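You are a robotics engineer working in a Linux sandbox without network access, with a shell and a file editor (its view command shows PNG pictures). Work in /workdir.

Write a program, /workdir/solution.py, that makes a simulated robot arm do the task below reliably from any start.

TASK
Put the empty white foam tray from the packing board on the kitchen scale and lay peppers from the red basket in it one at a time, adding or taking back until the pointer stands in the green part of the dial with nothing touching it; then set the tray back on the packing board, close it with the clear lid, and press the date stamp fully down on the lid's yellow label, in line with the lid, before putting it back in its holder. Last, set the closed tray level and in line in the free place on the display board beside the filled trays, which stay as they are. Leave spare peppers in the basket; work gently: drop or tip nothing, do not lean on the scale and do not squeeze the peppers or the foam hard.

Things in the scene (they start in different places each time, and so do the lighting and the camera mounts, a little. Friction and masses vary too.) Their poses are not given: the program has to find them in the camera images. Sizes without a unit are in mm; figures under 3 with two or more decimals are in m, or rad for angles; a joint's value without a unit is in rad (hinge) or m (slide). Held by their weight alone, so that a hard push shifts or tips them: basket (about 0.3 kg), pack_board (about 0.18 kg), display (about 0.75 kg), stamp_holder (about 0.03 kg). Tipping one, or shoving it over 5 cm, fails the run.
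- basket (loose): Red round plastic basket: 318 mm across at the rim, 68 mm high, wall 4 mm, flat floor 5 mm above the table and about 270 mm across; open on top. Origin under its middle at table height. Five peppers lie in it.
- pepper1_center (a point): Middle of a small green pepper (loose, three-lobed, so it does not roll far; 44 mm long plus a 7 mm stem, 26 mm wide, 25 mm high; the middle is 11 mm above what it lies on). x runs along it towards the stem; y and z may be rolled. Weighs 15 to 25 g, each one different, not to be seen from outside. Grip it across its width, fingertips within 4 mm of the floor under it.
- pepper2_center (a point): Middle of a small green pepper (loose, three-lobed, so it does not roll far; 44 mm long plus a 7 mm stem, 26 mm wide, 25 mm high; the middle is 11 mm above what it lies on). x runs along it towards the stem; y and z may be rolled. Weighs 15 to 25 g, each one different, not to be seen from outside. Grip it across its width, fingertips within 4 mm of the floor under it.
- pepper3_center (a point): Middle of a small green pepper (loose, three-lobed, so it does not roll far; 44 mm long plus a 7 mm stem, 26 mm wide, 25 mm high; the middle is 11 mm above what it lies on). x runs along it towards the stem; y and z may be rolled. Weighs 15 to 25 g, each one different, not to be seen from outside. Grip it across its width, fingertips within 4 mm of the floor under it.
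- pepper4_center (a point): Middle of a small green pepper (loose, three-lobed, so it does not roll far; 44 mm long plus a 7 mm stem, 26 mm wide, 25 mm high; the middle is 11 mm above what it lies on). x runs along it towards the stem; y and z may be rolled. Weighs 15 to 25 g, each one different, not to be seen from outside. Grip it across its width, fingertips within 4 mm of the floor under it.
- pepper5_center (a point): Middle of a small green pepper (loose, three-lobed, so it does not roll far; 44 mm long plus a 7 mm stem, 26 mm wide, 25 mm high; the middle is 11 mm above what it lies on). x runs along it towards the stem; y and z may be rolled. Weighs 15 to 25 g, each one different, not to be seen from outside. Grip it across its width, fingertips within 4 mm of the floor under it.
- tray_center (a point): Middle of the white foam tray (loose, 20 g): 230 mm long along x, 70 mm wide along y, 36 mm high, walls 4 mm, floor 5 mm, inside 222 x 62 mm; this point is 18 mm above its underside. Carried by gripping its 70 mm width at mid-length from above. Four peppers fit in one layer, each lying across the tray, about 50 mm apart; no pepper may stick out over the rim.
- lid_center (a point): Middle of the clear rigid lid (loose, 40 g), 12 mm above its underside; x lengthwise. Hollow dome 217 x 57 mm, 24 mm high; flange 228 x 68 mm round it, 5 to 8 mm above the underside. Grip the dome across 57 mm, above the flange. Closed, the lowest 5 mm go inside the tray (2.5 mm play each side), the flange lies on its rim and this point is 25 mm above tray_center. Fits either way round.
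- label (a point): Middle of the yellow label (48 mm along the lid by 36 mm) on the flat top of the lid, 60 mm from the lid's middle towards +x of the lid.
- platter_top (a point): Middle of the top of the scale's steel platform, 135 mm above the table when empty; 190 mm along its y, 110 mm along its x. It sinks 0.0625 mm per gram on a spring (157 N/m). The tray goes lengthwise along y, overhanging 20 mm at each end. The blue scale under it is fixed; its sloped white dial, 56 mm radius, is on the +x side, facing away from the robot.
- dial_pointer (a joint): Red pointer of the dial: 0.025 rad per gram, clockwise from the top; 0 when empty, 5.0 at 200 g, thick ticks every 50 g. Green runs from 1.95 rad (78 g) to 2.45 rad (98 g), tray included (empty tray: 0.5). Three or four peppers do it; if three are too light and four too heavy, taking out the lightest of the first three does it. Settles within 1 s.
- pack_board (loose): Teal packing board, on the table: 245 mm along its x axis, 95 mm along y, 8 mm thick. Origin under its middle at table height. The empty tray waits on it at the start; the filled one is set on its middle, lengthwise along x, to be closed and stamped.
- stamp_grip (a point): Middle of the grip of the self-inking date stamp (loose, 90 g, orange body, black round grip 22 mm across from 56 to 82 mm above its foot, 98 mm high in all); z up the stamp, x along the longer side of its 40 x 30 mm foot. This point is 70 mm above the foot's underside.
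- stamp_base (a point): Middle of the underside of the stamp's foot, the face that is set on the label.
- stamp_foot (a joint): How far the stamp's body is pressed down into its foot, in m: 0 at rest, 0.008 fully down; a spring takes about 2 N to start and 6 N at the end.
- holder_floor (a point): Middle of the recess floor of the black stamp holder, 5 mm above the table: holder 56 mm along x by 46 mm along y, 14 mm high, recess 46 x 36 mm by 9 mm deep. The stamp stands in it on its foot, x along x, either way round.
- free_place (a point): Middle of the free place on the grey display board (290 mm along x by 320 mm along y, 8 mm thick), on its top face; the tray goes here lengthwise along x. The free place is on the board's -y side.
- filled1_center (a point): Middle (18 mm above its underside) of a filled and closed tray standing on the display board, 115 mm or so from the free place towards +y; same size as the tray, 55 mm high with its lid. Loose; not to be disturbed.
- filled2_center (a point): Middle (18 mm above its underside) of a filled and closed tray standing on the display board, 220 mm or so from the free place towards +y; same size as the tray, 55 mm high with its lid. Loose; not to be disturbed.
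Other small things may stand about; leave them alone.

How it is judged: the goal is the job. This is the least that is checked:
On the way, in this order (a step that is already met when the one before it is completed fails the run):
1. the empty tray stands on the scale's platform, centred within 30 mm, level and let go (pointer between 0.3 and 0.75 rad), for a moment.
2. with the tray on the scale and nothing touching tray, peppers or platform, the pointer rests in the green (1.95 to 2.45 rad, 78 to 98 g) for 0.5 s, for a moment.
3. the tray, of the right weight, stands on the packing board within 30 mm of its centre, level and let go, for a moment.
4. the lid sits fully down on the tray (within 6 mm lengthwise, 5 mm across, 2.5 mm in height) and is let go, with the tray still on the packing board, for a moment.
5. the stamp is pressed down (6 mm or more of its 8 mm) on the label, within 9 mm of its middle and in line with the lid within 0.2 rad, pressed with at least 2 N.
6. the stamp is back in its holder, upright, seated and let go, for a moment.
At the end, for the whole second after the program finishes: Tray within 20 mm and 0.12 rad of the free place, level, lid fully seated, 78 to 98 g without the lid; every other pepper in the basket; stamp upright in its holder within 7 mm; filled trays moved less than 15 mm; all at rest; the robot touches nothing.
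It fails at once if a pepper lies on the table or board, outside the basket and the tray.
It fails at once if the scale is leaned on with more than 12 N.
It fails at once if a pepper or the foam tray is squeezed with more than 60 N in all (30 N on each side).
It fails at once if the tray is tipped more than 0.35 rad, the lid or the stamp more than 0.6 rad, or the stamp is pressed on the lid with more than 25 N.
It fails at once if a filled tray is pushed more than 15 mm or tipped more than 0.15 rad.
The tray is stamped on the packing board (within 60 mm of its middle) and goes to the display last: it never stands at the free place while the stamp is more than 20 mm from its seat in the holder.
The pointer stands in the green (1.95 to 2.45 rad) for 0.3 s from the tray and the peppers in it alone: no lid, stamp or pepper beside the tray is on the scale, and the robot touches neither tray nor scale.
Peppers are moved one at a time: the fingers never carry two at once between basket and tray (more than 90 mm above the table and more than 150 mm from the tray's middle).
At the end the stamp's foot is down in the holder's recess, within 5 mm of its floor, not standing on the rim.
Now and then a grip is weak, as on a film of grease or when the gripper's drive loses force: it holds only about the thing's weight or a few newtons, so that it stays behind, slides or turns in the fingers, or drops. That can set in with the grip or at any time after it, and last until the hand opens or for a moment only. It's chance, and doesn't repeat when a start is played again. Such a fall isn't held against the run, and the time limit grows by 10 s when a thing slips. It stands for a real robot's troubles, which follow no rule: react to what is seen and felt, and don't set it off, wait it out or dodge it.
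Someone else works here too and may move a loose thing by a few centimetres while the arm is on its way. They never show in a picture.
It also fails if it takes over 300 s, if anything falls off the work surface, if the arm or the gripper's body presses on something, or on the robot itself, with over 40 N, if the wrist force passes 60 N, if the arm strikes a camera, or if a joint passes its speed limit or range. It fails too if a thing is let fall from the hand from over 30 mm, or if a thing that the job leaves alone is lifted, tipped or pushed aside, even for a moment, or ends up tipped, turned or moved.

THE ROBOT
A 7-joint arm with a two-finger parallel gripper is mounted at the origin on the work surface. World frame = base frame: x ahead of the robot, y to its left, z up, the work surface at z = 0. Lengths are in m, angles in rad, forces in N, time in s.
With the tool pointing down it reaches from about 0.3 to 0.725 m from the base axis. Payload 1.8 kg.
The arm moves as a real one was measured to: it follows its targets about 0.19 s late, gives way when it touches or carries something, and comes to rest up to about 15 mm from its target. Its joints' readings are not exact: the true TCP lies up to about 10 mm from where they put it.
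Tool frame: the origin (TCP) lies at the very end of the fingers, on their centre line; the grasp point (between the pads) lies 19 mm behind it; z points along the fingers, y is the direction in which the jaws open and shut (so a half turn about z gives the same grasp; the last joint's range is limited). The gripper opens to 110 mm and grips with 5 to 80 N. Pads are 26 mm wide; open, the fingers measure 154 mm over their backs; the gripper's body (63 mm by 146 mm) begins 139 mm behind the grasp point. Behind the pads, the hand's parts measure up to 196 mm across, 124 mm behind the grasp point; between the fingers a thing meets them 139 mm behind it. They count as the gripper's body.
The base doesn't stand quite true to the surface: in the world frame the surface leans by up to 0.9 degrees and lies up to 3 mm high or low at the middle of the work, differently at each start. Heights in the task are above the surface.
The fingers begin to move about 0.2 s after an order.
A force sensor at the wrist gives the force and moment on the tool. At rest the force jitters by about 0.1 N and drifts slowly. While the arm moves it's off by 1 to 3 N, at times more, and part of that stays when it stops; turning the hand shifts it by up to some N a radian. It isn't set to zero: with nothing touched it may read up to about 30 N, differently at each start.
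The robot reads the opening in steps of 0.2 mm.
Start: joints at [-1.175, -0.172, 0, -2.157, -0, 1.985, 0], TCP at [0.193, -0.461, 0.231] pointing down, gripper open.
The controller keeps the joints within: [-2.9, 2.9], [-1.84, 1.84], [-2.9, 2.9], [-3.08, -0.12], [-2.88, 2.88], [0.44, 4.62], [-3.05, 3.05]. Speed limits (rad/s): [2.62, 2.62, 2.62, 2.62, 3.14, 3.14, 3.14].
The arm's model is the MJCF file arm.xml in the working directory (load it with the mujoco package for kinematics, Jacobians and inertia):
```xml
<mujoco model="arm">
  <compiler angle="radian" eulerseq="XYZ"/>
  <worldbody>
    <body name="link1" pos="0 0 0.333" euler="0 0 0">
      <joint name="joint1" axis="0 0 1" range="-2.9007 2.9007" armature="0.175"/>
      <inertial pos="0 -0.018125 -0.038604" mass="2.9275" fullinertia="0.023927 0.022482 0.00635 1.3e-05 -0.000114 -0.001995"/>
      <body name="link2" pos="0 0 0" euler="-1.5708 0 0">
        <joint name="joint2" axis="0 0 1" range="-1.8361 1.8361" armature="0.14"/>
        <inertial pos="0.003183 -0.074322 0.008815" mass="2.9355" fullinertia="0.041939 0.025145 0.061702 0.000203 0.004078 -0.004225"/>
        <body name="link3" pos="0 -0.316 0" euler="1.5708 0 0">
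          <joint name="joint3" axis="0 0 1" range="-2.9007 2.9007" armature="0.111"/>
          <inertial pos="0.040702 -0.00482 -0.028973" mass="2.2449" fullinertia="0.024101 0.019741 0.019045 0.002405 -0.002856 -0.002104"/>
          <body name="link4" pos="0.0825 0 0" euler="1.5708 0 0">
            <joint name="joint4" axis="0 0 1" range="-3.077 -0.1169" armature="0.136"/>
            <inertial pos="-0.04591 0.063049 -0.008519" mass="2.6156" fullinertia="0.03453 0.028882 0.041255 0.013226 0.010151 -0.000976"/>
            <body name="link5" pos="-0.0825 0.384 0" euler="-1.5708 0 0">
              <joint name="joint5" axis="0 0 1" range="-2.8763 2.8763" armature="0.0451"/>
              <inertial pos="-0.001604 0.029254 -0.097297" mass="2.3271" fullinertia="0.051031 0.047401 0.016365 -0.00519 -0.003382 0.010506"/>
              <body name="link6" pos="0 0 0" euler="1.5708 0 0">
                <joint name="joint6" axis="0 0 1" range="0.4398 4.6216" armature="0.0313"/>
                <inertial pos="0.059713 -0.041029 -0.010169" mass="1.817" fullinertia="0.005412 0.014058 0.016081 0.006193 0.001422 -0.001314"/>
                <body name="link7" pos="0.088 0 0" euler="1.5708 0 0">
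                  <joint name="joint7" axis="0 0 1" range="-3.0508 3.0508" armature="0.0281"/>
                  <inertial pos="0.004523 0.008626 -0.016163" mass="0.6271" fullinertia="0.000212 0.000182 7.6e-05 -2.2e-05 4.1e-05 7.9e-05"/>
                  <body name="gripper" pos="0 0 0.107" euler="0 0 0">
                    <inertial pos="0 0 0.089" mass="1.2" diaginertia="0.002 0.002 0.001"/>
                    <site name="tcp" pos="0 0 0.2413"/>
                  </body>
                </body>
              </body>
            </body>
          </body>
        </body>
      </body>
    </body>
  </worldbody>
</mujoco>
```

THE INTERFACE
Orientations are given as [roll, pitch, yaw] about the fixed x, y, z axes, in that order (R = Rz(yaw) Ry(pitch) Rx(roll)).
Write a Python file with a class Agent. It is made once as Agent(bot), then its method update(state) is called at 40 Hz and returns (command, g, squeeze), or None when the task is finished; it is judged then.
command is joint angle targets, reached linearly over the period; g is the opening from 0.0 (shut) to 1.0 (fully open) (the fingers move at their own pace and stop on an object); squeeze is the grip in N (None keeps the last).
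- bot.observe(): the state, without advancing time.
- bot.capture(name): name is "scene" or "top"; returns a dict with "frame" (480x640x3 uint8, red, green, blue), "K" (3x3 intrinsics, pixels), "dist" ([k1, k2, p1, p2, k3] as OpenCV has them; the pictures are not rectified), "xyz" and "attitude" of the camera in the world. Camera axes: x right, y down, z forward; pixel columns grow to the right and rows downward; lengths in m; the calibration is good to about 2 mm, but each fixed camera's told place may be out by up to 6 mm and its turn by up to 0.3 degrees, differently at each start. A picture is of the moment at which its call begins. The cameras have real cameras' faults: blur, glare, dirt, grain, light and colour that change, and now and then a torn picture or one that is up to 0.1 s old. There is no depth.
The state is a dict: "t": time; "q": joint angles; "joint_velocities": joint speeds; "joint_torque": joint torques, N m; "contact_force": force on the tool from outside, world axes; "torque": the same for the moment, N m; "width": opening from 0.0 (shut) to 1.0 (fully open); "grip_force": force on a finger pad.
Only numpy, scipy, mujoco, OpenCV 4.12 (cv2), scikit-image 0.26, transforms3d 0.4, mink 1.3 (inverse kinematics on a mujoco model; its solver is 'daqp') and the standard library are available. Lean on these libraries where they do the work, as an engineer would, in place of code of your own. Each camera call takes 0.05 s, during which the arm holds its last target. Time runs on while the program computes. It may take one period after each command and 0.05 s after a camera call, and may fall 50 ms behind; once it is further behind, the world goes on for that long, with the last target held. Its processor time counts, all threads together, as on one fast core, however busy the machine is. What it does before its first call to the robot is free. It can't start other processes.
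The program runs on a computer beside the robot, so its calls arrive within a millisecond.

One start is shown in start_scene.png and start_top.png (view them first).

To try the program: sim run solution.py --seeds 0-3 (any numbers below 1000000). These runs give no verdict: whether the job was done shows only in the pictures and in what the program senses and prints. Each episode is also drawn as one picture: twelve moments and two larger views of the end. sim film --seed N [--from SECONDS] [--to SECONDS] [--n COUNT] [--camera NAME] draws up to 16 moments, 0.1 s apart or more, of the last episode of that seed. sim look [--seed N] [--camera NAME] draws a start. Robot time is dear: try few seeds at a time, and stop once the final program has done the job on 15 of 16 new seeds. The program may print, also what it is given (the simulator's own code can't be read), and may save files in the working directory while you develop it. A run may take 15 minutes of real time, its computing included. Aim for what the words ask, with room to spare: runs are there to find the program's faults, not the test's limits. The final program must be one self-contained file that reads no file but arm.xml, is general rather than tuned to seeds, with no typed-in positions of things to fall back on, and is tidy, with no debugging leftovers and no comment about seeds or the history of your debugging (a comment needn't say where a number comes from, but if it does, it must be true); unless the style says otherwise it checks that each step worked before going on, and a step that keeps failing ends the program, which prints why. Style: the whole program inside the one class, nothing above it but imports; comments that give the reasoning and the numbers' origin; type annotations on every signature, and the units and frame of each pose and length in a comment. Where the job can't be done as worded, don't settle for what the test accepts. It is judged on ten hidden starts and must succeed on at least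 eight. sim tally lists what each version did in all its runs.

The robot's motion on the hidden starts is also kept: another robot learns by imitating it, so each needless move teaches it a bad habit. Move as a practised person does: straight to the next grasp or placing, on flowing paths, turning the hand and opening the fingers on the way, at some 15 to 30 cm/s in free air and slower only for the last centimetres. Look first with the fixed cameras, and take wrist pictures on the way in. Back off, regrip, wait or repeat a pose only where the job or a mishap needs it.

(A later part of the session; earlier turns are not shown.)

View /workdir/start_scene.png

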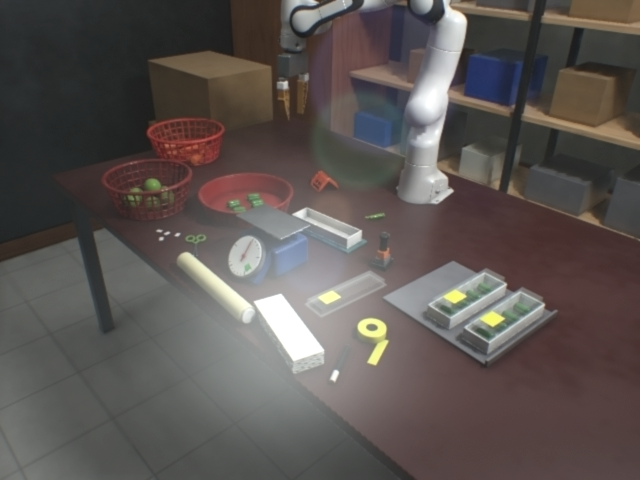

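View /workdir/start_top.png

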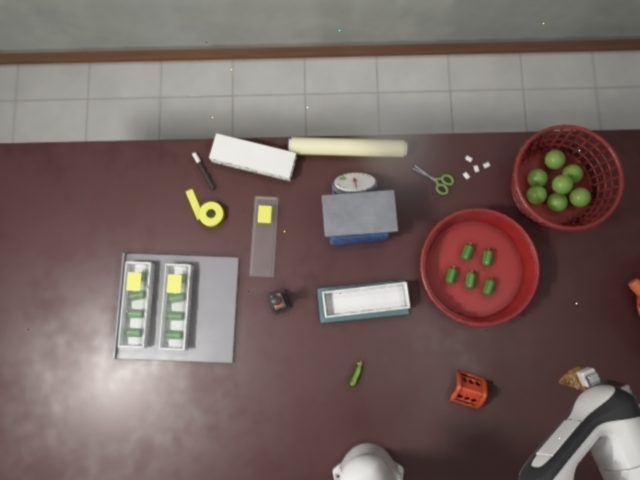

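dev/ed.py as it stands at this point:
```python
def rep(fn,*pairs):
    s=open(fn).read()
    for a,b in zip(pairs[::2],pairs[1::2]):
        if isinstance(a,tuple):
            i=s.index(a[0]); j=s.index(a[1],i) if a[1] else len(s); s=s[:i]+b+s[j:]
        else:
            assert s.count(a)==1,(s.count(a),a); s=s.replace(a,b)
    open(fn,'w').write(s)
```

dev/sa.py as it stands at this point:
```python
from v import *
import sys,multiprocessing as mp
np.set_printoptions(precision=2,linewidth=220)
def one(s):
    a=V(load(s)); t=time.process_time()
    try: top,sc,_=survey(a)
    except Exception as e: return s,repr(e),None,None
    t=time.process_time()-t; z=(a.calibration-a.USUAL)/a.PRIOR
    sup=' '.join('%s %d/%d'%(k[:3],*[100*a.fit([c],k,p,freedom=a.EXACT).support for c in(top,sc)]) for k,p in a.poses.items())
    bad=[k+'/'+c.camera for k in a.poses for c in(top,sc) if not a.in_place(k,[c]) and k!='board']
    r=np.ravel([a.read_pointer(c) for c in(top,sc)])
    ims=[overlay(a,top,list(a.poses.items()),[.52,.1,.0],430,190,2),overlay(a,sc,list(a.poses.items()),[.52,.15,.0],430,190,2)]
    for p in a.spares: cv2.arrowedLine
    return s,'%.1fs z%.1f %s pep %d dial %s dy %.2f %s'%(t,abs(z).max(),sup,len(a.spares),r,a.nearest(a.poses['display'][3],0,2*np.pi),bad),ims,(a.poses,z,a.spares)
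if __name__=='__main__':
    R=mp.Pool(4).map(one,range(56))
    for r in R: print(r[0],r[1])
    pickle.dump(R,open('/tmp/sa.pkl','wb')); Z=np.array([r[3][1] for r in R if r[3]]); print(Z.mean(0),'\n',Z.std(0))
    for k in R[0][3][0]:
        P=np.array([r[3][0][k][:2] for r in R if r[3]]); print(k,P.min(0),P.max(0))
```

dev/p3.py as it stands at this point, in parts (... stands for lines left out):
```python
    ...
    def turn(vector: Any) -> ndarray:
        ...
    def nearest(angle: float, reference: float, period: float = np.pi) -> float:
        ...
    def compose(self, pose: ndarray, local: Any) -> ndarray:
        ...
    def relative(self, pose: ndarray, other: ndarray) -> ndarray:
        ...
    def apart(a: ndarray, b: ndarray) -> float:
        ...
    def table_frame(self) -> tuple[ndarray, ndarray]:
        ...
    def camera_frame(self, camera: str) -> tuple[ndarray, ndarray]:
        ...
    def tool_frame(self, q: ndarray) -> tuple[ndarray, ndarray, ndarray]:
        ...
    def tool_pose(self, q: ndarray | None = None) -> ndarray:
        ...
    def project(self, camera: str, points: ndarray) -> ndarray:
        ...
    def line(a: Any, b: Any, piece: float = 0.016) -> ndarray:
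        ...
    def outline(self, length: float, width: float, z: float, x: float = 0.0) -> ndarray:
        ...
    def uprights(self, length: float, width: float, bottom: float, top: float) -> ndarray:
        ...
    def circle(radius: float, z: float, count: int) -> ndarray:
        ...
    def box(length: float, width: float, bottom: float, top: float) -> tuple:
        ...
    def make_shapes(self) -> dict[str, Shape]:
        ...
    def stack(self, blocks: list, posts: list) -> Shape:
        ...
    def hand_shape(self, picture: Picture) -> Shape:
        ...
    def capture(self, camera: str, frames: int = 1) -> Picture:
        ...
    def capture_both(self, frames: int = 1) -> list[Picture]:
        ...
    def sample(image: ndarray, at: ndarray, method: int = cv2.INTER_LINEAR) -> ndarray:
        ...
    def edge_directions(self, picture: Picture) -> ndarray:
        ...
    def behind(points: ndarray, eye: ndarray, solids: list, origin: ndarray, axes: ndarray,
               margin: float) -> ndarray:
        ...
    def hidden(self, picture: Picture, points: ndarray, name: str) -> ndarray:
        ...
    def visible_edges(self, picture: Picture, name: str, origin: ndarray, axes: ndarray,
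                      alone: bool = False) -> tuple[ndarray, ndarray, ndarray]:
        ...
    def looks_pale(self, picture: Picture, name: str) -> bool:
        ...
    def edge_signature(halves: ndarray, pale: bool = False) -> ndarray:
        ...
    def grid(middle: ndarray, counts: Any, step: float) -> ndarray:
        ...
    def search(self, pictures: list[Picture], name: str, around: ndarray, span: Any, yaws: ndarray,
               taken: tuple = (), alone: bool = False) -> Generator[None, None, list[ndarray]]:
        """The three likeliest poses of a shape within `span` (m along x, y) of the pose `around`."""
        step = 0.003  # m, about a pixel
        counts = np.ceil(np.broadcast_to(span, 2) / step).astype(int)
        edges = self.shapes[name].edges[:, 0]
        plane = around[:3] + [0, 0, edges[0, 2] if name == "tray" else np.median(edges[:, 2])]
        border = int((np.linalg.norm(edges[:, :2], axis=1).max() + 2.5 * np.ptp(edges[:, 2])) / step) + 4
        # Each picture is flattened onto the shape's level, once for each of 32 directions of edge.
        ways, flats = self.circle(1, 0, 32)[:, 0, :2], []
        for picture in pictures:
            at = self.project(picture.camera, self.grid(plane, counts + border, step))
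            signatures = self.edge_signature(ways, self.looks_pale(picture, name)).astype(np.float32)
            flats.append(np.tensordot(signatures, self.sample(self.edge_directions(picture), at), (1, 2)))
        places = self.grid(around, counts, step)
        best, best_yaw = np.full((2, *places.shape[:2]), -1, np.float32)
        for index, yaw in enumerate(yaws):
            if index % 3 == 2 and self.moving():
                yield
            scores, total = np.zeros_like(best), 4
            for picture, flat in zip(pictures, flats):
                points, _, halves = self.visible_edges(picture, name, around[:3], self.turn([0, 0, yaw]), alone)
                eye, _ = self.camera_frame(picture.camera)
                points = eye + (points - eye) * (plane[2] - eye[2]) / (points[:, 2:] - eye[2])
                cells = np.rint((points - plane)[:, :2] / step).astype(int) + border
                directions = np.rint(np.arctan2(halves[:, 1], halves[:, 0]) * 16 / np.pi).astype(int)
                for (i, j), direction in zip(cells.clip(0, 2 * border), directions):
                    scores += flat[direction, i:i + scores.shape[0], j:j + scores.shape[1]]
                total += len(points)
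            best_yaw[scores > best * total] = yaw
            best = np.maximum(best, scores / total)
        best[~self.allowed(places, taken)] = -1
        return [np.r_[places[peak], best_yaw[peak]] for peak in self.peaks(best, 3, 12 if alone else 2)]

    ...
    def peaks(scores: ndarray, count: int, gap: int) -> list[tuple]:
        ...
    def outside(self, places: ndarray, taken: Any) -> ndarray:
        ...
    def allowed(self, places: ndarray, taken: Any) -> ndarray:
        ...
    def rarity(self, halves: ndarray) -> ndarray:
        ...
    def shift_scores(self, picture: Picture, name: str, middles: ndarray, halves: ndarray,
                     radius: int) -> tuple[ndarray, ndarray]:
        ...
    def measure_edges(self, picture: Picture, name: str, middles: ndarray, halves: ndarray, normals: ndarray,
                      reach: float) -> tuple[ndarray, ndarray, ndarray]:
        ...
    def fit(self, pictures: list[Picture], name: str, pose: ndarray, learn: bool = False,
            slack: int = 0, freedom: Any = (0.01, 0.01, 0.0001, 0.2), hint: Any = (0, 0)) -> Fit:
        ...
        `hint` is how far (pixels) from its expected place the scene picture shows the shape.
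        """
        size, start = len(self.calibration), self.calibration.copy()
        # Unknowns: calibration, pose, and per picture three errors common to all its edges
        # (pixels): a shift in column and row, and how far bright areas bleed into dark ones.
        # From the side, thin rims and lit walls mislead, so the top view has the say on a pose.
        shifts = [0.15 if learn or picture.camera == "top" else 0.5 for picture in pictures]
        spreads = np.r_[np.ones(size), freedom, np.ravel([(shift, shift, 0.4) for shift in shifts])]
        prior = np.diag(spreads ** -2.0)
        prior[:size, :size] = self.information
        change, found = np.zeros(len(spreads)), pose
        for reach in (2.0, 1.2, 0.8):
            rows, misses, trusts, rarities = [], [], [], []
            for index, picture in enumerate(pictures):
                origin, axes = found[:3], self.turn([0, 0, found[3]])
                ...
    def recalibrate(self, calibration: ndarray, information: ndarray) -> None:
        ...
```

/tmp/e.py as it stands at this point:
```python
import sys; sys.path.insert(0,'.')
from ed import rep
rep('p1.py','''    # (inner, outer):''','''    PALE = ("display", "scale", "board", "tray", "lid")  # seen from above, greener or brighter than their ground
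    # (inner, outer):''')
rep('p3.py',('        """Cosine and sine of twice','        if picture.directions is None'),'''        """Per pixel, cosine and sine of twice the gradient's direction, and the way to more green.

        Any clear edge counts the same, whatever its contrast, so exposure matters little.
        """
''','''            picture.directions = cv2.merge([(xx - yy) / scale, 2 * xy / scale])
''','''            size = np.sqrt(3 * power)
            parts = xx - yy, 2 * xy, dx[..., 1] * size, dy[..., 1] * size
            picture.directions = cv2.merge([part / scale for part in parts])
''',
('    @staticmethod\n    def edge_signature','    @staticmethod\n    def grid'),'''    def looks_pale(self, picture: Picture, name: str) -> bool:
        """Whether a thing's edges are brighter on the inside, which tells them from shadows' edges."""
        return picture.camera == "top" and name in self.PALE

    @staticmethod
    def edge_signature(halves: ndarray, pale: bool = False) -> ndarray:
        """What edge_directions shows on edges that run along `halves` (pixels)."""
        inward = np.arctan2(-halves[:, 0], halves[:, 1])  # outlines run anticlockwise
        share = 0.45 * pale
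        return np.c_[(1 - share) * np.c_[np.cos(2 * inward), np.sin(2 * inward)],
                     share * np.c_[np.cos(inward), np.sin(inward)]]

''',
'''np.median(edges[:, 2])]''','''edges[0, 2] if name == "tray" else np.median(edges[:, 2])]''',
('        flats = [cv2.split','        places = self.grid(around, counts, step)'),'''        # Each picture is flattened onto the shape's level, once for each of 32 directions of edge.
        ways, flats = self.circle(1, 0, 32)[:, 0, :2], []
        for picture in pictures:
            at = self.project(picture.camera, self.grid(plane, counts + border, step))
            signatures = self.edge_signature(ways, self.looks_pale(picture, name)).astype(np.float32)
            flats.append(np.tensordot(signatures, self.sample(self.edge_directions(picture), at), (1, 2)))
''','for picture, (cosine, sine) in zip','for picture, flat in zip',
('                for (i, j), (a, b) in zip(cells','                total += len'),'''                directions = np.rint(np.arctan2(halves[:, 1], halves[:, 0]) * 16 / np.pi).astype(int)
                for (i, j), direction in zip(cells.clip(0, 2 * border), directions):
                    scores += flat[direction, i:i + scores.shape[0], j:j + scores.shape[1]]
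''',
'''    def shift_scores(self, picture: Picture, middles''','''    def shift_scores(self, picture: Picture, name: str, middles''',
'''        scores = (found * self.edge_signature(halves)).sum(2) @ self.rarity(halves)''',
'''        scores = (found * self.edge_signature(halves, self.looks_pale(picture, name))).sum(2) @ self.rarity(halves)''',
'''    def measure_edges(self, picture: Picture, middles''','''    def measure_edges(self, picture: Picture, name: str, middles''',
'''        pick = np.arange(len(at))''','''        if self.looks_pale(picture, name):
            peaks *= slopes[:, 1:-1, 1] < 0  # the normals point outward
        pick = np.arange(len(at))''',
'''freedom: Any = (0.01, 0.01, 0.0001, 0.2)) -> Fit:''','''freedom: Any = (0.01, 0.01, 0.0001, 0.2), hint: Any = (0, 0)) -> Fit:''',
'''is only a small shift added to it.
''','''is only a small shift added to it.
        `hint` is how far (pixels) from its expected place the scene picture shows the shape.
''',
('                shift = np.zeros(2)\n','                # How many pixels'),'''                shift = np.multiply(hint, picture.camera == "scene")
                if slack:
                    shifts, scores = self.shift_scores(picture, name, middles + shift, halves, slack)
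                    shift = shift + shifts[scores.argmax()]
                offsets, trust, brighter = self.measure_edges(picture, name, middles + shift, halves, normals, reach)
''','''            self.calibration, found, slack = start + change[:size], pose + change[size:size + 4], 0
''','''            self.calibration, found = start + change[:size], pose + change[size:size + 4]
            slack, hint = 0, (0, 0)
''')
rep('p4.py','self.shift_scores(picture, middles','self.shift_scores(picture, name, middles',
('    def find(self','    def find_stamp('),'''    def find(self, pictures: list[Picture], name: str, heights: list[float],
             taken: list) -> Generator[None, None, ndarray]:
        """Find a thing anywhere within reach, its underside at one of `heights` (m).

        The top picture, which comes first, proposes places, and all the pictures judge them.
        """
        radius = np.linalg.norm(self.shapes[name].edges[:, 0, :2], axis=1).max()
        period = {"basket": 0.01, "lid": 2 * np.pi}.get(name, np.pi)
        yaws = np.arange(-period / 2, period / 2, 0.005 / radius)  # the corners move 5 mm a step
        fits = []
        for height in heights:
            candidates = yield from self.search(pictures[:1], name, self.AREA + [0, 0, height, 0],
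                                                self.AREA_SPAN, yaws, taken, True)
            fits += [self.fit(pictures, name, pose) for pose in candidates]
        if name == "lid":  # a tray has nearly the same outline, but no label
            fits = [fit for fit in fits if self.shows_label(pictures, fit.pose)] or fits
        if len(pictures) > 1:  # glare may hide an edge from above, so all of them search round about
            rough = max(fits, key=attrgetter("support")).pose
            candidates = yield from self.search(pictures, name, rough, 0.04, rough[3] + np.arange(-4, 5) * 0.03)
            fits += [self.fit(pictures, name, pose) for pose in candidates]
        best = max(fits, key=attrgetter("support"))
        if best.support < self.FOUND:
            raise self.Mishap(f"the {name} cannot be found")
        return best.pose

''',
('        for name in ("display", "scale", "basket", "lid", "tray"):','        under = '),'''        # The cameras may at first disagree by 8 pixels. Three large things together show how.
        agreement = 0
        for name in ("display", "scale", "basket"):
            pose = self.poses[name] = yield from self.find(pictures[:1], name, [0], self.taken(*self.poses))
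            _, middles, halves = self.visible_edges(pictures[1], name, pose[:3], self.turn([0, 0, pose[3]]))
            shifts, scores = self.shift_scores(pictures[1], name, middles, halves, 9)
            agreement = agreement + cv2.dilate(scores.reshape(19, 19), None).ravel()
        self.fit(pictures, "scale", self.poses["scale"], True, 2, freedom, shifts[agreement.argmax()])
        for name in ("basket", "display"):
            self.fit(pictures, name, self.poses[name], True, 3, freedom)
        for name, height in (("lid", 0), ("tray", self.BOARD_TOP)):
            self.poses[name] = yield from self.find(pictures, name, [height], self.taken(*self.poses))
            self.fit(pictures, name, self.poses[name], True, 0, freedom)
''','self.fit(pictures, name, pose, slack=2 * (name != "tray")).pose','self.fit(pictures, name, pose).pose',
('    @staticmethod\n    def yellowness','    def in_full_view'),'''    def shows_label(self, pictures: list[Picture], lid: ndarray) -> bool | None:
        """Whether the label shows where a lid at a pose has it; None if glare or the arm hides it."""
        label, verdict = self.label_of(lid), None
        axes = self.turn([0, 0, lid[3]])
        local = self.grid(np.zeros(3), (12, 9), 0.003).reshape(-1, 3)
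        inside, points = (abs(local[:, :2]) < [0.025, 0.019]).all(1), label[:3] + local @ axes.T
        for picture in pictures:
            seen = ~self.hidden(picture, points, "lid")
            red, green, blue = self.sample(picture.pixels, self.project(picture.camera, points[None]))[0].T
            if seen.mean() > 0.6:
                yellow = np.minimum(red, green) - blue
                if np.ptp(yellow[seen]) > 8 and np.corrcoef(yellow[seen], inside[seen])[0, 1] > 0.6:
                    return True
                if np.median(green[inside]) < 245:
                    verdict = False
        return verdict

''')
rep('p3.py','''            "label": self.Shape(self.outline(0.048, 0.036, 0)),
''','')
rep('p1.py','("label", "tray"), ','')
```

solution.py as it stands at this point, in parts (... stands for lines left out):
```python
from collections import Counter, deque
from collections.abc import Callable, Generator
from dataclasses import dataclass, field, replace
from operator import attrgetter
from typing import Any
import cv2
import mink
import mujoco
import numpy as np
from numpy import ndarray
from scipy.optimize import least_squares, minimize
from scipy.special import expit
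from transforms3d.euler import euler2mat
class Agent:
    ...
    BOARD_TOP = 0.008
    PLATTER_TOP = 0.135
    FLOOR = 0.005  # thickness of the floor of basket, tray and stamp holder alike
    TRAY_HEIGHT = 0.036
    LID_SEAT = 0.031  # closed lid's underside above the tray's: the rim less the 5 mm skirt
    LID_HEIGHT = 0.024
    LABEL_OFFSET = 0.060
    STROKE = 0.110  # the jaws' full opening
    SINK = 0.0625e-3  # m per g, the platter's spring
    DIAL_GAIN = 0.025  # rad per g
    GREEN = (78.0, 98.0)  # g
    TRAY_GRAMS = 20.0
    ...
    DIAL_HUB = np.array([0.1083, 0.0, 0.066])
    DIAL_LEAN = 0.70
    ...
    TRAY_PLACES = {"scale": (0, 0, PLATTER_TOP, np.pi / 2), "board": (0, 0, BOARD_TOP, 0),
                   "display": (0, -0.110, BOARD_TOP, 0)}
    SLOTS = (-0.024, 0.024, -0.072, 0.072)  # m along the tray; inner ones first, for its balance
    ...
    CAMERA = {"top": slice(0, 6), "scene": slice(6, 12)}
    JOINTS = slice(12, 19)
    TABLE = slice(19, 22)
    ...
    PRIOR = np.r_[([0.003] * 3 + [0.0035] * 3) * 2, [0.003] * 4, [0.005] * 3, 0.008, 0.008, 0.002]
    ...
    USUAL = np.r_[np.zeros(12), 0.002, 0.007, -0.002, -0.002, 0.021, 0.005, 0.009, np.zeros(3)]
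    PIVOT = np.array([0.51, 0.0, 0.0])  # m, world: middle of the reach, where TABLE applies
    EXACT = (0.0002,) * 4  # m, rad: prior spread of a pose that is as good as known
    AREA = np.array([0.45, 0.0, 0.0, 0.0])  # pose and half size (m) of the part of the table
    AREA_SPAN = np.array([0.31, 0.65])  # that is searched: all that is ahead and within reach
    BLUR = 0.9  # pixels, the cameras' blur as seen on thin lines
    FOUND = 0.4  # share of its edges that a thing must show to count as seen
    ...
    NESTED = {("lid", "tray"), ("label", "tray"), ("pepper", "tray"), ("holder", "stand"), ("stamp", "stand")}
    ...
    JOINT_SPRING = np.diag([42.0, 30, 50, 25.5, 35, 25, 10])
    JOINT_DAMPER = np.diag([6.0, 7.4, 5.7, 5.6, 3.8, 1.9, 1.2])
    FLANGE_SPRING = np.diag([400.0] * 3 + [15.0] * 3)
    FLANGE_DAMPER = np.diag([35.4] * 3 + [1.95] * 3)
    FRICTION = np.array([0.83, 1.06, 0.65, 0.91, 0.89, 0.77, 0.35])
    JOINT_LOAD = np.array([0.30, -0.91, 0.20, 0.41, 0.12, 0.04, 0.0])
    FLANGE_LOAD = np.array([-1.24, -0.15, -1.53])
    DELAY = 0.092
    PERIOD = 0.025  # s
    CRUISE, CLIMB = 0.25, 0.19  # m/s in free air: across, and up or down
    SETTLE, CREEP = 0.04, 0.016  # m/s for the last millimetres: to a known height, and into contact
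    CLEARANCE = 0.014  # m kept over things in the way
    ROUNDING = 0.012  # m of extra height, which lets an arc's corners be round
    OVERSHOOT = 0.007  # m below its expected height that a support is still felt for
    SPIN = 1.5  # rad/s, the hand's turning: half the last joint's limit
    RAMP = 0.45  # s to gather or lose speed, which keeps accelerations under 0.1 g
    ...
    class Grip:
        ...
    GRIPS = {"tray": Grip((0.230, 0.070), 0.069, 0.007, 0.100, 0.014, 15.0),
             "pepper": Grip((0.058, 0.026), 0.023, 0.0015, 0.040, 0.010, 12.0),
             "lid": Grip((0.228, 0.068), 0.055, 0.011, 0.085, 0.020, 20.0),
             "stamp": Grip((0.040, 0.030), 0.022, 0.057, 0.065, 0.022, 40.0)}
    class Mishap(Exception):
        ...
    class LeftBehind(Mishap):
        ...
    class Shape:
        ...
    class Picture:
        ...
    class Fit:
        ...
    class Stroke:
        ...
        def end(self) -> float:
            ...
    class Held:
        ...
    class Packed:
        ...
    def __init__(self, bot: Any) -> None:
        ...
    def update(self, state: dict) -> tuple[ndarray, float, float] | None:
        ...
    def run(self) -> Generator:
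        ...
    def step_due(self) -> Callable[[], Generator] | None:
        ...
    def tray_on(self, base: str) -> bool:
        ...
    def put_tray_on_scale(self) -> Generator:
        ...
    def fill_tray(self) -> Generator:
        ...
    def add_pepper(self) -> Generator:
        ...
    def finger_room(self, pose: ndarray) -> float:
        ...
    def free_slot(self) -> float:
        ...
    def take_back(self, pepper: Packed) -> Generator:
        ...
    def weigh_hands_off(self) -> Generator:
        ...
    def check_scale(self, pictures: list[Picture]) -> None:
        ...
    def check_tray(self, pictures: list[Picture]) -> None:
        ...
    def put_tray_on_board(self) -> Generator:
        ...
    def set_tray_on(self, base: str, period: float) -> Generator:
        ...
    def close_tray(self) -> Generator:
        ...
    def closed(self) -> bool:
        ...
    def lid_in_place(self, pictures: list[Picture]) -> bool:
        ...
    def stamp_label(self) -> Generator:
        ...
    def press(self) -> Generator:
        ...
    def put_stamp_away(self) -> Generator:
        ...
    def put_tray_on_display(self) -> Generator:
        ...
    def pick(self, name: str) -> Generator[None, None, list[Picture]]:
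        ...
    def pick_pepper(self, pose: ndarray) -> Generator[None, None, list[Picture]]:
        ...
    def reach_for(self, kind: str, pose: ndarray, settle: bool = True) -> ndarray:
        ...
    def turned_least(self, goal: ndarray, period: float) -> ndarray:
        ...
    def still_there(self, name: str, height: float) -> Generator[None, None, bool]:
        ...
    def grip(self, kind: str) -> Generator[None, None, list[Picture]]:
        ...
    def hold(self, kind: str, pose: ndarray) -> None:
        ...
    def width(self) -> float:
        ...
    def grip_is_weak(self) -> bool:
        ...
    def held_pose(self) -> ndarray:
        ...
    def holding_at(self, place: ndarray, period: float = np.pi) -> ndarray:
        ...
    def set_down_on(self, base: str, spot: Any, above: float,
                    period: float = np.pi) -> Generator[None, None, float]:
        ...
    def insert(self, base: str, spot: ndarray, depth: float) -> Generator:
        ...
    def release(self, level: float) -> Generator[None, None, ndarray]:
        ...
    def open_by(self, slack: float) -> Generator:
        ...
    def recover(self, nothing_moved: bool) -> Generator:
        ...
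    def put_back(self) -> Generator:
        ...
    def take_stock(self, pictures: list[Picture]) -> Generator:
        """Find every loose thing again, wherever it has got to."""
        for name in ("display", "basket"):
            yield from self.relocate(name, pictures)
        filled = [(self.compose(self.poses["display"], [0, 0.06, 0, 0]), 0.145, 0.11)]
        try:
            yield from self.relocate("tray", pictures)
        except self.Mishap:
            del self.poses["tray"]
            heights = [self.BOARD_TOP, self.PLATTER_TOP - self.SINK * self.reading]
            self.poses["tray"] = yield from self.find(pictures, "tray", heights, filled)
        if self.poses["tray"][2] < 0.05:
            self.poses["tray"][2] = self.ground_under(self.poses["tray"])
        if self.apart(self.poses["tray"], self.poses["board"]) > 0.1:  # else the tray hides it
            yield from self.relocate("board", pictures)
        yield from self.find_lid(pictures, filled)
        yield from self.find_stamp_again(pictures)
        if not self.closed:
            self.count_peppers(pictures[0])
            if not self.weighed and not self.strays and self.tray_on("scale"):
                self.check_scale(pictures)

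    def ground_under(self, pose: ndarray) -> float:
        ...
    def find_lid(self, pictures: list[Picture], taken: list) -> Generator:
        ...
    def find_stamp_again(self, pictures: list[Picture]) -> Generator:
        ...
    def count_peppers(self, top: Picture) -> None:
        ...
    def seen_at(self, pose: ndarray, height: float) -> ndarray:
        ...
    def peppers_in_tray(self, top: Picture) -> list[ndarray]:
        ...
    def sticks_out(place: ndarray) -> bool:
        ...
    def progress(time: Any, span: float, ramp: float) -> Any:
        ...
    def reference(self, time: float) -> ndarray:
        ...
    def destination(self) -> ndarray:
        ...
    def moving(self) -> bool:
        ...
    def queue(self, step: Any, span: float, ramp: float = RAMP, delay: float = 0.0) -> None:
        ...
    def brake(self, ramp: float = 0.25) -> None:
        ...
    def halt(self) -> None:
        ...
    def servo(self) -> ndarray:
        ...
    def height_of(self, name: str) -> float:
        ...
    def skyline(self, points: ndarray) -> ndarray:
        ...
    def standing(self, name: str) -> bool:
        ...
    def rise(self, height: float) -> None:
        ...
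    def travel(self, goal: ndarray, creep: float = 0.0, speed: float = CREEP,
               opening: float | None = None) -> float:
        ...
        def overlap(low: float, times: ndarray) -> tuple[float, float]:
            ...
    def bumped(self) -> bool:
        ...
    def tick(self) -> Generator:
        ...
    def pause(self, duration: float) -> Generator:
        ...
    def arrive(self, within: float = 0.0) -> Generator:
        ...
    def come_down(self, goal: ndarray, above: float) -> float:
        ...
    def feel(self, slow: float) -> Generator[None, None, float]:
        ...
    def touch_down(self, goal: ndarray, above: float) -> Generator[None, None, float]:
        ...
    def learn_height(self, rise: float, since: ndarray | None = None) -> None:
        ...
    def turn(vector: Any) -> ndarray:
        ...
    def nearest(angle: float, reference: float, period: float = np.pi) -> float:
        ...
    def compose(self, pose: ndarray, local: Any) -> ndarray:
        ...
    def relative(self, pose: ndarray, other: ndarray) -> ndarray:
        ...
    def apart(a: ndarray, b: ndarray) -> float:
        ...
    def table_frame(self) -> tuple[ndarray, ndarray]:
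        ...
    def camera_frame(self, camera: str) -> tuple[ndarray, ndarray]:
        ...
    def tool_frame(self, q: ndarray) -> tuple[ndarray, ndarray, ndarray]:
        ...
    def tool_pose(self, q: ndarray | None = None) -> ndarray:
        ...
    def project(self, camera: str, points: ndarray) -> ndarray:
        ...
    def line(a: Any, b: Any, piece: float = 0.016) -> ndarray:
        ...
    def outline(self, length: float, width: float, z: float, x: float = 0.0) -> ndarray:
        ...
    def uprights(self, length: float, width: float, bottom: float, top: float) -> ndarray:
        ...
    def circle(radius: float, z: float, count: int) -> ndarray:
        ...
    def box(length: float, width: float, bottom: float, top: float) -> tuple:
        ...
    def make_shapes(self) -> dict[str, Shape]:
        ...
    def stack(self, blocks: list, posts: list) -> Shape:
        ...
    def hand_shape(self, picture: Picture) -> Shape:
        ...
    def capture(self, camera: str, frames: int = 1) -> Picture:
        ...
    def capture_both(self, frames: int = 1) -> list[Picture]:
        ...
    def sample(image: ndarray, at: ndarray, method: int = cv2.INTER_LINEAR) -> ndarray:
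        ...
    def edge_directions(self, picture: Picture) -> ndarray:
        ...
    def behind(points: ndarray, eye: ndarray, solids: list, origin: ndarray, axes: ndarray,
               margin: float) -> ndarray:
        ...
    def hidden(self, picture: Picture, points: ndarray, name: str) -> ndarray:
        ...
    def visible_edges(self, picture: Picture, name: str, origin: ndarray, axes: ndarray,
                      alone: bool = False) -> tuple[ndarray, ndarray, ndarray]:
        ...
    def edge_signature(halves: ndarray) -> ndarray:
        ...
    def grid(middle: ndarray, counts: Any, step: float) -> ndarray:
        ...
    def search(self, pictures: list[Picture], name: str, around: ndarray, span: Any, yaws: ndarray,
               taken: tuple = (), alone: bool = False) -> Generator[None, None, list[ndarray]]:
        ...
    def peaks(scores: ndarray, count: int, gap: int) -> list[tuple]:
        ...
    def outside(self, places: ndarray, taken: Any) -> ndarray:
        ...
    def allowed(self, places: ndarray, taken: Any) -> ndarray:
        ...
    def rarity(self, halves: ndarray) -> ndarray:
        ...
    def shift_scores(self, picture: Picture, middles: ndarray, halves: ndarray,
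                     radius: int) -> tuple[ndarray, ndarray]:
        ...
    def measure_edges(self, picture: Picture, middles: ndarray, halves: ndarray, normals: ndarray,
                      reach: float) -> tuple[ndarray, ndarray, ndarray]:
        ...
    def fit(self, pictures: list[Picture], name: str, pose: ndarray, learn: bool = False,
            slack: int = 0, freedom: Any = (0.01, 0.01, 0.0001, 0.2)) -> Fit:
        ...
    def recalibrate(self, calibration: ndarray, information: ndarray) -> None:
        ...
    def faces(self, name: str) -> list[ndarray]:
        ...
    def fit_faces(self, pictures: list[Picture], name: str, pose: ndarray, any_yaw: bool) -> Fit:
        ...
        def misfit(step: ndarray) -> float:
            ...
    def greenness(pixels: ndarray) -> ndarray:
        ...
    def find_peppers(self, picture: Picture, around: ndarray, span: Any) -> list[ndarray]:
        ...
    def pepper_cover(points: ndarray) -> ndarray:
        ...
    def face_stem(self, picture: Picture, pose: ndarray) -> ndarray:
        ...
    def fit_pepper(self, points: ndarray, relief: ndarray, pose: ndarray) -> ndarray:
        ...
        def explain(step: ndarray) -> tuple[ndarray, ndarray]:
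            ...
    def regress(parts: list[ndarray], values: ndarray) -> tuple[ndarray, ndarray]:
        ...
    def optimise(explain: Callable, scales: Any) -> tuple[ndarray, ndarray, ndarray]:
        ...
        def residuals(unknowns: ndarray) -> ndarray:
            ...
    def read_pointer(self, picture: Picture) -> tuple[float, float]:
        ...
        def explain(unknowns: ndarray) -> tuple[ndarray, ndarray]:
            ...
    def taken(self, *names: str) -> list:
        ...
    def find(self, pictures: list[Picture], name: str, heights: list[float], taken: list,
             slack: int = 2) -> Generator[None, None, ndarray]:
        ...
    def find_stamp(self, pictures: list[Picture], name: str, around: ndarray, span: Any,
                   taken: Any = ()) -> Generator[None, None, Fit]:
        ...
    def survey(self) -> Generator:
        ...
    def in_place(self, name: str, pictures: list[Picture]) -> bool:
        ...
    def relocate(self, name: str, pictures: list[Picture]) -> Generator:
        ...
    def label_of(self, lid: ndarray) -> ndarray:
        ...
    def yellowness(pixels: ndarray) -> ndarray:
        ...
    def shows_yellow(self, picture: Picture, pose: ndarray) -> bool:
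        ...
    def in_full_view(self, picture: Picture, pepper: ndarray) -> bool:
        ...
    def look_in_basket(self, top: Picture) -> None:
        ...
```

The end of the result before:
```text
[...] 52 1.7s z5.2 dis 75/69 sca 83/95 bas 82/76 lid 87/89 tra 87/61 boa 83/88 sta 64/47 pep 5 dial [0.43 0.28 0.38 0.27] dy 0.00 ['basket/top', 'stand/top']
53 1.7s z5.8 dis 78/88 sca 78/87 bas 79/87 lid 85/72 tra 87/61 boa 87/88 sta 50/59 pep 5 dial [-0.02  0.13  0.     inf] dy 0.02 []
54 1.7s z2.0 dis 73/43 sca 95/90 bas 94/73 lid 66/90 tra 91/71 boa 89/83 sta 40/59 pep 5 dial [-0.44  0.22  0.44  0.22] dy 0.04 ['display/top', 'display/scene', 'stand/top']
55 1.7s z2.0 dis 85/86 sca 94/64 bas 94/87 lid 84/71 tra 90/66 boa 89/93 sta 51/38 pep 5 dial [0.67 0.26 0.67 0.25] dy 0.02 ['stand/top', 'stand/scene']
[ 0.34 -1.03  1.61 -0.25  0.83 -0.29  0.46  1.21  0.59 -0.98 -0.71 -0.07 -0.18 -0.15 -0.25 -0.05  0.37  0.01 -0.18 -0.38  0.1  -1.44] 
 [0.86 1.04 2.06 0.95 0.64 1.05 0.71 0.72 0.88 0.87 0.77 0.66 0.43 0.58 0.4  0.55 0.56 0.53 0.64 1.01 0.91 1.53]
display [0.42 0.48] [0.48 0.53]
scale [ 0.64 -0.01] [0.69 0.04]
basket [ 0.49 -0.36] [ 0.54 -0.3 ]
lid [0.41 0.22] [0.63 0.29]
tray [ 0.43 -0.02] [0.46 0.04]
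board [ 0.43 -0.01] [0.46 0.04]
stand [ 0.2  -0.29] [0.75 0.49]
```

```bash
cd /workdir/dev && export OMP_NUM_THREADS=1 && cat > /tmp/e.py <<'E'
import sys; sys.path.insert(0,'.')
from ed import rep
rep('p3.py','''        spreads = np.r_[np.ones(size), freedom, np.ravel([(shift, shift, 0.4) for shift in shifts])]
''','''        doubt = 4 if name == "basket" else 1  # either side of its thin rim may be the edge that shows
        spreads = np.r_[np.ones(size), freedom, doubt * np.ravel([(shift, shift, 0.4) for shift in shifts])]
''','self.peaks(best, 3, 12 if alone else 2)','self.peaks(best, 4, 12 if alone else 2)','The three likeliest','The four likeliest')
rep('p4.py',('        if len(pictures) > 1:  # glare may','        best = max(fits'),'''        # A pose slid along its long edges scores nearly as well, so the neighbourhood gets a finer search.
        rough = max(fits, key=attrgetter("support")).pose
        yaws = rough[3] + np.arange(-3, 4) * 0.002 / radius
        fits += [self.fit(pictures, name, pose) for pose in (yield from self.search(pictures, name, rough, 0.04, yaws))]
''','''        for name in ("basket", "display"):
            self.fit(''','''        for name in ("display", "basket"):
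            self.fit(''')
E
python /tmp/e.py; python sa.py | sed "s/'stand\/[a-z]*',\? \?//g"
```

```text
0 1.9s z2.2 dis 83/84 sca 90/82 bas 94/83 lid 72/68 tra 90/68 boa 77/92 sta 45/56 pep 5 dial [-0.5   0.28  0.5   0.18] dy 0.03 []
1 1.9s z2.9 dis 81/64 sca 94/77 bas 92/67 lid 90/75 tra 90/66 boa 79/95 sta 61/68 pep 5 dial [0.34 0.29 0.36 0.18] dy 0.02 []
2 1.9s z2.3 dis 86/86 sca 84/86 bas 93/82 lid 92/72 tra 93/64 boa 59/88 sta 52/71 pep 5 dial [-0.75  0.32  0.27  0.18] dy 0.03 []
3 1.8s z2.0 dis 36/50 sca 87/89 bas 93/65 lid 83/72 tra 93/52 boa 81/96 sta 53/63 pep 5 dial [-0.29  0.17 -0.36  0.32] dy -0.03 ['display/top', 'display/scene']
4 1.8s z2.7 dis 77/49 sca 93/89 bas 93/80 lid 82/88 tra 84/63 boa 91/94 sta 53/59 pep 5 dial [-0.03  0.27  0.45  0.22] dy 0.03 ['display/top', 'display/scene']
5 1.8s z2.0 dis 85/87 sca 90/80 bas 95/77 lid 78/66 tra 89/66 boa 84/89 sta 46/59 pep 5 dial [-0.29  0.24  0.62  0.18] dy -0.05 []
6 1.7s z1.7 dis 39/32 sca 87/90 bas 89/79 lid 86/71 tra 92/65 boa 81/95 sta 42/60 pep 5 dial [-0.67  0.25  0.55  0.22] dy 0.06 ['display/top', 'display/scene', ]
7 1.7s z2.1 dis 79/81 sca 90/83 bas 94/75 lid 82/86 tra 81/79 boa 67/72 sta 64/49 pep 5 dial [-0.2   0.14  0.67  0.22] dy -0.02 []
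8 1.8s z1.3 dis 83/87 sca 89/90 bas 90/53 lid 92/36 tra 91/54 boa 78/88 sta 42/58 pep 5 dial [-0.37  0.2   0.6   0.2 ] dy -0.01 []
9 1.9s z2.6 dis 69/37 sca 95/80 bas 33/23 lid 66/86 tra 85/71 boa 93/90 sta 56/51 pep 5 dial [-0.57  0.14  0.72  0.26] dy -0.02 ['display/scene', 'basket/top', 'basket/scene', ]
10 1.8s z2.8 dis 88/92 sca 91/64 bas 94/81 lid 83/73 tra 93/73 boa 90/85 sta 53/68 pep 5 dial [-0.42  0.26  0.84  0.2 ] dy -0.04 []
11 1.8s z1.8 dis 41/53 sca 94/85 bas 81/45 lid 82/93 tra 77/76 boa 79/54 sta 47/62 pep 5 dial [-0.53  0.19  0.96  0.24] dy -0.01 ['display/top', 'display/scene', 'basket/scene']
12 1.8s z5.8 dis 81/87 sca 77/92 bas 57/69 lid 79/79 tra 70/71 boa 76/83 sta 49/57 pep 5 dial [ 0.07  0.14 -0.78  0.18] dy 0.04 ['basket/top', 'basket/scene']
13 1.9s z1.6 dis 81/87 sca 90/78 bas 93/77 lid 88/76 tra 92/66 boa 80/96 sta 45/52 pep 5 dial [-0.35  0.26  0.65  0.19] dy 0.04 []
14 1.8s z2.3 dis 81/86 sca 95/84 bas 89/65 lid 92/73 tra 96/66 boa 57/90 sta 54/57 pep 5 dial [0.   0.16 0.    inf] dy 0.04 ['basket/top']
15 1.8s z1.8 dis 88/89 sca 92/90 bas 90/57 lid 83/91 tra 83/74 boa 79/94 sta 45/58 pep 5 dial [-0.23  0.14  0.71  0.25] dy 0.03 []
16 1.8s z3.9 dis 78/69 sca 89/92 bas 46/67 lid 76/83 tra 83/61 boa 82/94 sta 50/64 pep 5 dial [0.   0.14 0.63 0.26] dy 0.02 ['basket/top', 'basket/scene']
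17 1.8s z2.4 dis 31/40 sca 90/83 bas 94/84 lid 70/75 tra 92/72 boa 61/80 sta 50/67 pep 5 dial [-0.22  0.21  0.78  0.19] dy 0.03 ['display/top', 'display/scene', ]
18 1.7s z5.7 dis 50/87 sca 96/80 bas 93/67 lid 68/87 tra 76/65 boa 78/90 sta 38/63 pep 5 dial [0.29 0.08 0.22 0.22] dy -0.05 []
19 2.0s z5.3 dis 74/89 sca 85/77 bas 34/64 lid 87/75 tra 88/64 boa 63/89 sta 50/65 pep 5 dial [-0.15  0.22 -0.95  0.25] dy -0.05 ['basket/top', 'basket/scene']
20 1.9s z4.3 dis 54/69 sca 96/88 bas 72/64 lid 81/66 tra 86/69 boa 70/66 sta 17/17 pep 5 dial [0.91 0.18 0.48 0.24] dy -0.01 ['basket/top', ]
21 1.8s z2.2 dis 79/86 sca 97/71 bas 94/61 lid 87/91 tra 94/69 boa 79/72 sta 58/55 pep 5 dial [0.23 0.16 0.32 0.19] dy 0.01 []
22 1.8s z2.1 dis 83/88 sca 92/87 bas 94/95 lid 85/79 tra 90/63 boa 58/85 sta 42/63 pep 5 dial [-0.17  0.21 -0.08  0.28] dy 0.02 []
23 1.9s z1.9 dis 81/87 sca 96/81 bas 31/50 lid 87/86 tra 91/71 boa 90/95 sta 55/59 pep 4 dial [-0.41  0.14  0.41  0.17] dy -0.02 ['display/top', 'basket/top', 'basket/scene']
24 1.9s z1.3 dis 88/89 sca 84/88 bas 94/85 lid 93/82 tra 93/73 boa 81/98 sta 42/67 pep 5 dial [-0.08  0.21  0.72  0.2 ] dy -0.05 []
25 1.8s z2.8 dis 75/88 sca 91/89 bas 67/51 lid 86/90 tra 90/69 boa 88/96 sta 48/43 pep 5 dial [-0.2   0.16  0.08  0.26] dy -0.06 []
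26 1.8s z2.3 dis 44/39 sca 90/81 bas 93/67 lid 80/94 tra 89/75 boa 78/89 sta 55/59 pep 5 dial [-0.53  0.22  0.45  0.2 ] dy 0.02 ['display/top', 'display/scene', 'basket/top', 'basket/scene', ]
27 1.9s z2.0 dis 83/81 sca 91/93 bas 33/60 lid 88/75 tra 90/64 boa 93/95 sta 54/47 pep 5 dial [-0.02  0.14  0.     inf] dy -0.05 ['basket/top', 'basket/scene', ]
28 1.8s z5.1 dis 86/88 sca 88/73 bas 90/74 lid 86/75 tra 83/64 boa 63/94 sta 58/65 pep 5 dial [0.58 0.17 0.    inf] dy 0.05 []
29 1.8s z2.0 dis 89/85 sca 86/87 bas 96/84 lid 89/70 tra 93/61 boa 89/91 sta 47/45 pep 5 dial [-0.05  0.21  0.     inf] dy -0.06 []
30 1.7s z2.5 dis 69/33 sca 88/91 bas 33/58 lid 90/86 tra 88/60 boa 75/82 sta 57/59 pep 5 dial [-0.46  0.23  0.     inf] dy 0.04 ['display/top', 'display/scene', 'basket/top', 'basket/scene']
31 1.8s z1.7 dis 85/77 sca 86/84 bas 85/50 lid 91/89 tra 84/71 boa 70/82 sta 39/59 pep 5 dial [-0.45  0.22  0.54  0.2 ] dy -0.03 []
32 2.0s z2.3 dis 88/90 sca 89/80 bas 93/86 lid 90/72 tra 94/71 boa 82/98 sta 42/67 pep 5 dial [-0.33  0.27  0.25  0.16] dy 0.06 []
33 1.8s z2.4 dis 36/44 sca 96/88 bas 94/83 lid 88/75 tra 92/71 boa 60/93 sta 49/64 pep 5 dial [-0.56  0.26  0.7   0.2 ] dy -0.02 ['display/top', 'display/scene', ]
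34 1.9s z2.1 dis 81/85 sca 88/87 bas 89/56 lid 84/90 tra 89/72 boa 90/91 sta 49/55 pep 5 dial [-0.01  0.11  0.3   0.23] dy 0.05 ['basket/top']
35 1.8s z2.1 dis 76/66 sca 93/89 bas 39/49 lid 84/66 tra 85/73 boa 93/81 sta 43/58 pep 5 dial [-0.63  0.26  0.63  0.2 ] dy -0.02 ['display/top', 'display/scene', 'basket/top', 'basket/scene', ]
36 2.0s z1.9 dis 37/56 sca 91/80 bas 30/61 lid 87/80 tra 97/69 boa 86/97 sta 53/60 pep 5 dial [-0.04  0.19  0.     inf] dy -0.01 ['display/top', 'display/scene', 'basket/top']
37 1.9s z6.2 dis 79/37 sca 92/84 bas 93/57 lid 65/84 tra 85/64 boa 84/89 sta 44/56 pep 5 dial [-1.15  0.47 53.54  0.85] dy 0.05 ['display/scene', 'basket/scene']
38 1.9s z3.2 dis 73/76 sca 94/92 bas 87/71 lid 88/66 tra 83/63 boa 74/89 sta 54/40 pep 5 dial [-0.17  0.16  0.     inf] dy -0.06 ['display/top', 'display/scene', ]
39 1.8s z4.9 dis 77/87 sca 88/86 bas 80/65 lid 85/93 tra 85/67 boa 89/96 sta 48/53 pep 5 dial [0.21 0.13 0.83 0.25] dy -0.03 []
40 1.9s z2.5 dis 36/37 sca 88/78 bas 94/82 lid 74/76 tra 87/79 boa 79/96 sta 41/49 pep 5 dial [-0.29  0.24  1.13  0.22] dy -0.00 ['display/top']
41 2.0s z2.5 dis 87/87 sca 91/85 bas 91/57 lid 85/89 tra 83/74 boa 67/91 sta 44/58 pep 5 dial [-0.13  0.12  0.64  0.21] dy 0.03 []
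42 1.9s z2.3 dis 80/85 sca 91/84 bas 34/73 lid 89/78 tra 86/68 boa 93/83 sta 53/57 pep 5 dial [-0.08  0.21  0.     inf] dy -0.04 ['basket/top']
43 1.8s z1.8 dis 85/88 sca 92/81 bas 93/84 lid 83/91 tra 94/78 boa 89/82 sta 54/56 pep 5 dial [-0.24  0.3   0.55  0.22] dy -0.03 []
44 1.9s z1.8 dis 85/88 sca 92/85 bas 94/83 lid 81/60 tra 92/57 boa 78/95 sta 46/57 pep 5 dial [-0.03  0.16  0.     inf] dy 0.02 []
45 1.8s z2.0 dis 89/87 sca 93/81 bas 95/74 lid 88/77 tra 90/71 boa 74/92 sta 57/52 pep 5 dial [-0.29  0.26  0.45  0.28] dy -0.02 []
46 1.7s z2.0 dis 83/76 sca 90/72 bas 85/56 lid 90/78 tra 88/76 boa 73/97 sta 45/58 pep 5 dial [-0.29  0.28  0.     inf] dy 0.01 ['basket/top', 'basket/scene', ]
47 1.9s z2.3 dis 78/89 sca 90/85 bas 92/86 lid 92/89 tra 97/76 boa 59/90 sta 35/56 pep 5 dial [-0.13  0.24  0.29  0.2 ] dy 0.05 []
48 1.9s z2.6 dis 69/47 sca 86/90 bas 93/62 lid 81/85 tra 90/69 boa 84/87 sta 41/58 pep 5 dial [-0.68  0.24  0.45  0.24] dy -0.02 ['display/top', 'display/scene', ]
49 1.8s z2.4 dis 75/82 sca 89/85 bas 92/88 lid 89/73 tra 89/65 boa 87/76 sta 49/33 pep 5 dial [-0.38  0.28  0.     inf] dy 0.04 []
50 1.7s z3.2 dis 87/66 sca 95/94 bas 92/62 lid 92/91 tra 91/67 boa 83/64 sta 36/20 pep 5 dial [-0.42  0.26  0.26  0.21] dy 0.04 ['basket/top', ]
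51 1.7s z2.2 dis 89/83 sca 92/87 bas 96/62 lid 93/70 tra 96/69 boa 75/93 sta 58/55 pep 5 dial [-0.08  0.34  0.8   0.23] dy -0.05 []
52 1.9s z4.4 dis 75/84 sca 86/95 bas 35/65 lid 88/91 tra 88/64 boa 83/90 sta 63/47 pep 5 dial [-0.13  0.25  0.59  0.28] dy -0.00 ['basket/top', 'basket/scene']
53 1.8s z5.5 dis 37/52 sca 81/87 bas 62/66 lid 86/71 tra 87/62 boa 86/88 sta 51/60 pep 5 dial [-0.04  0.14  0.     inf] dy 0.02 ['display/top', 'display/scene', 'basket/top', 'basket/scene']
54 1.9s z2.1 dis 77/70 sca 90/88 bas 92/47 lid 65/85 tra 86/72 boa 88/83 sta 42/58 pep 5 dial [-0.42  0.15  0.76  0.26] dy 0.04 ['display/top', 'basket/top', ]
55 1.8s z3.5 dis 86/55 sca 94/71 bas 92/85 lid 85/67 tra 89/61 boa 89/92 sta 57/37 pep 5 dial [-0.43  0.27  0.66  0.26] dy 0.03 ['display/scene', ]
[ 0.76 -0.88  1.5   0.37  0.47 -0.64 -0.1   0.88  0.   -1.08 -0.77 -0.   -0.07  0.1  -0.14 -0.36  0.39  0.18 -0.27 -0.43  0.44 -0.31] 
 [0.99 1.26 1.76 1.06 0.74 1.3  0.92 1.04 0.8  0.93 0.89 0.73 0.44 0.71 0.43 0.65 0.55 0.53 0.63 1.11 1.04 1.79]
display [0.43 0.5 ] [0.49 0.53]
scale [ 0.64 -0.01] [0.69 0.05]
basket [ 0.49 -0.36] [ 0.55 -0.29]
lid [0.42 0.23] [0.64 0.29]
tray [ 0.43 -0.01] [0.47 0.04]
board [ 0.44 -0.01] [0.47 0.05]
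stand [ 0.21 -0.29] [0.72 0.3 ]
```

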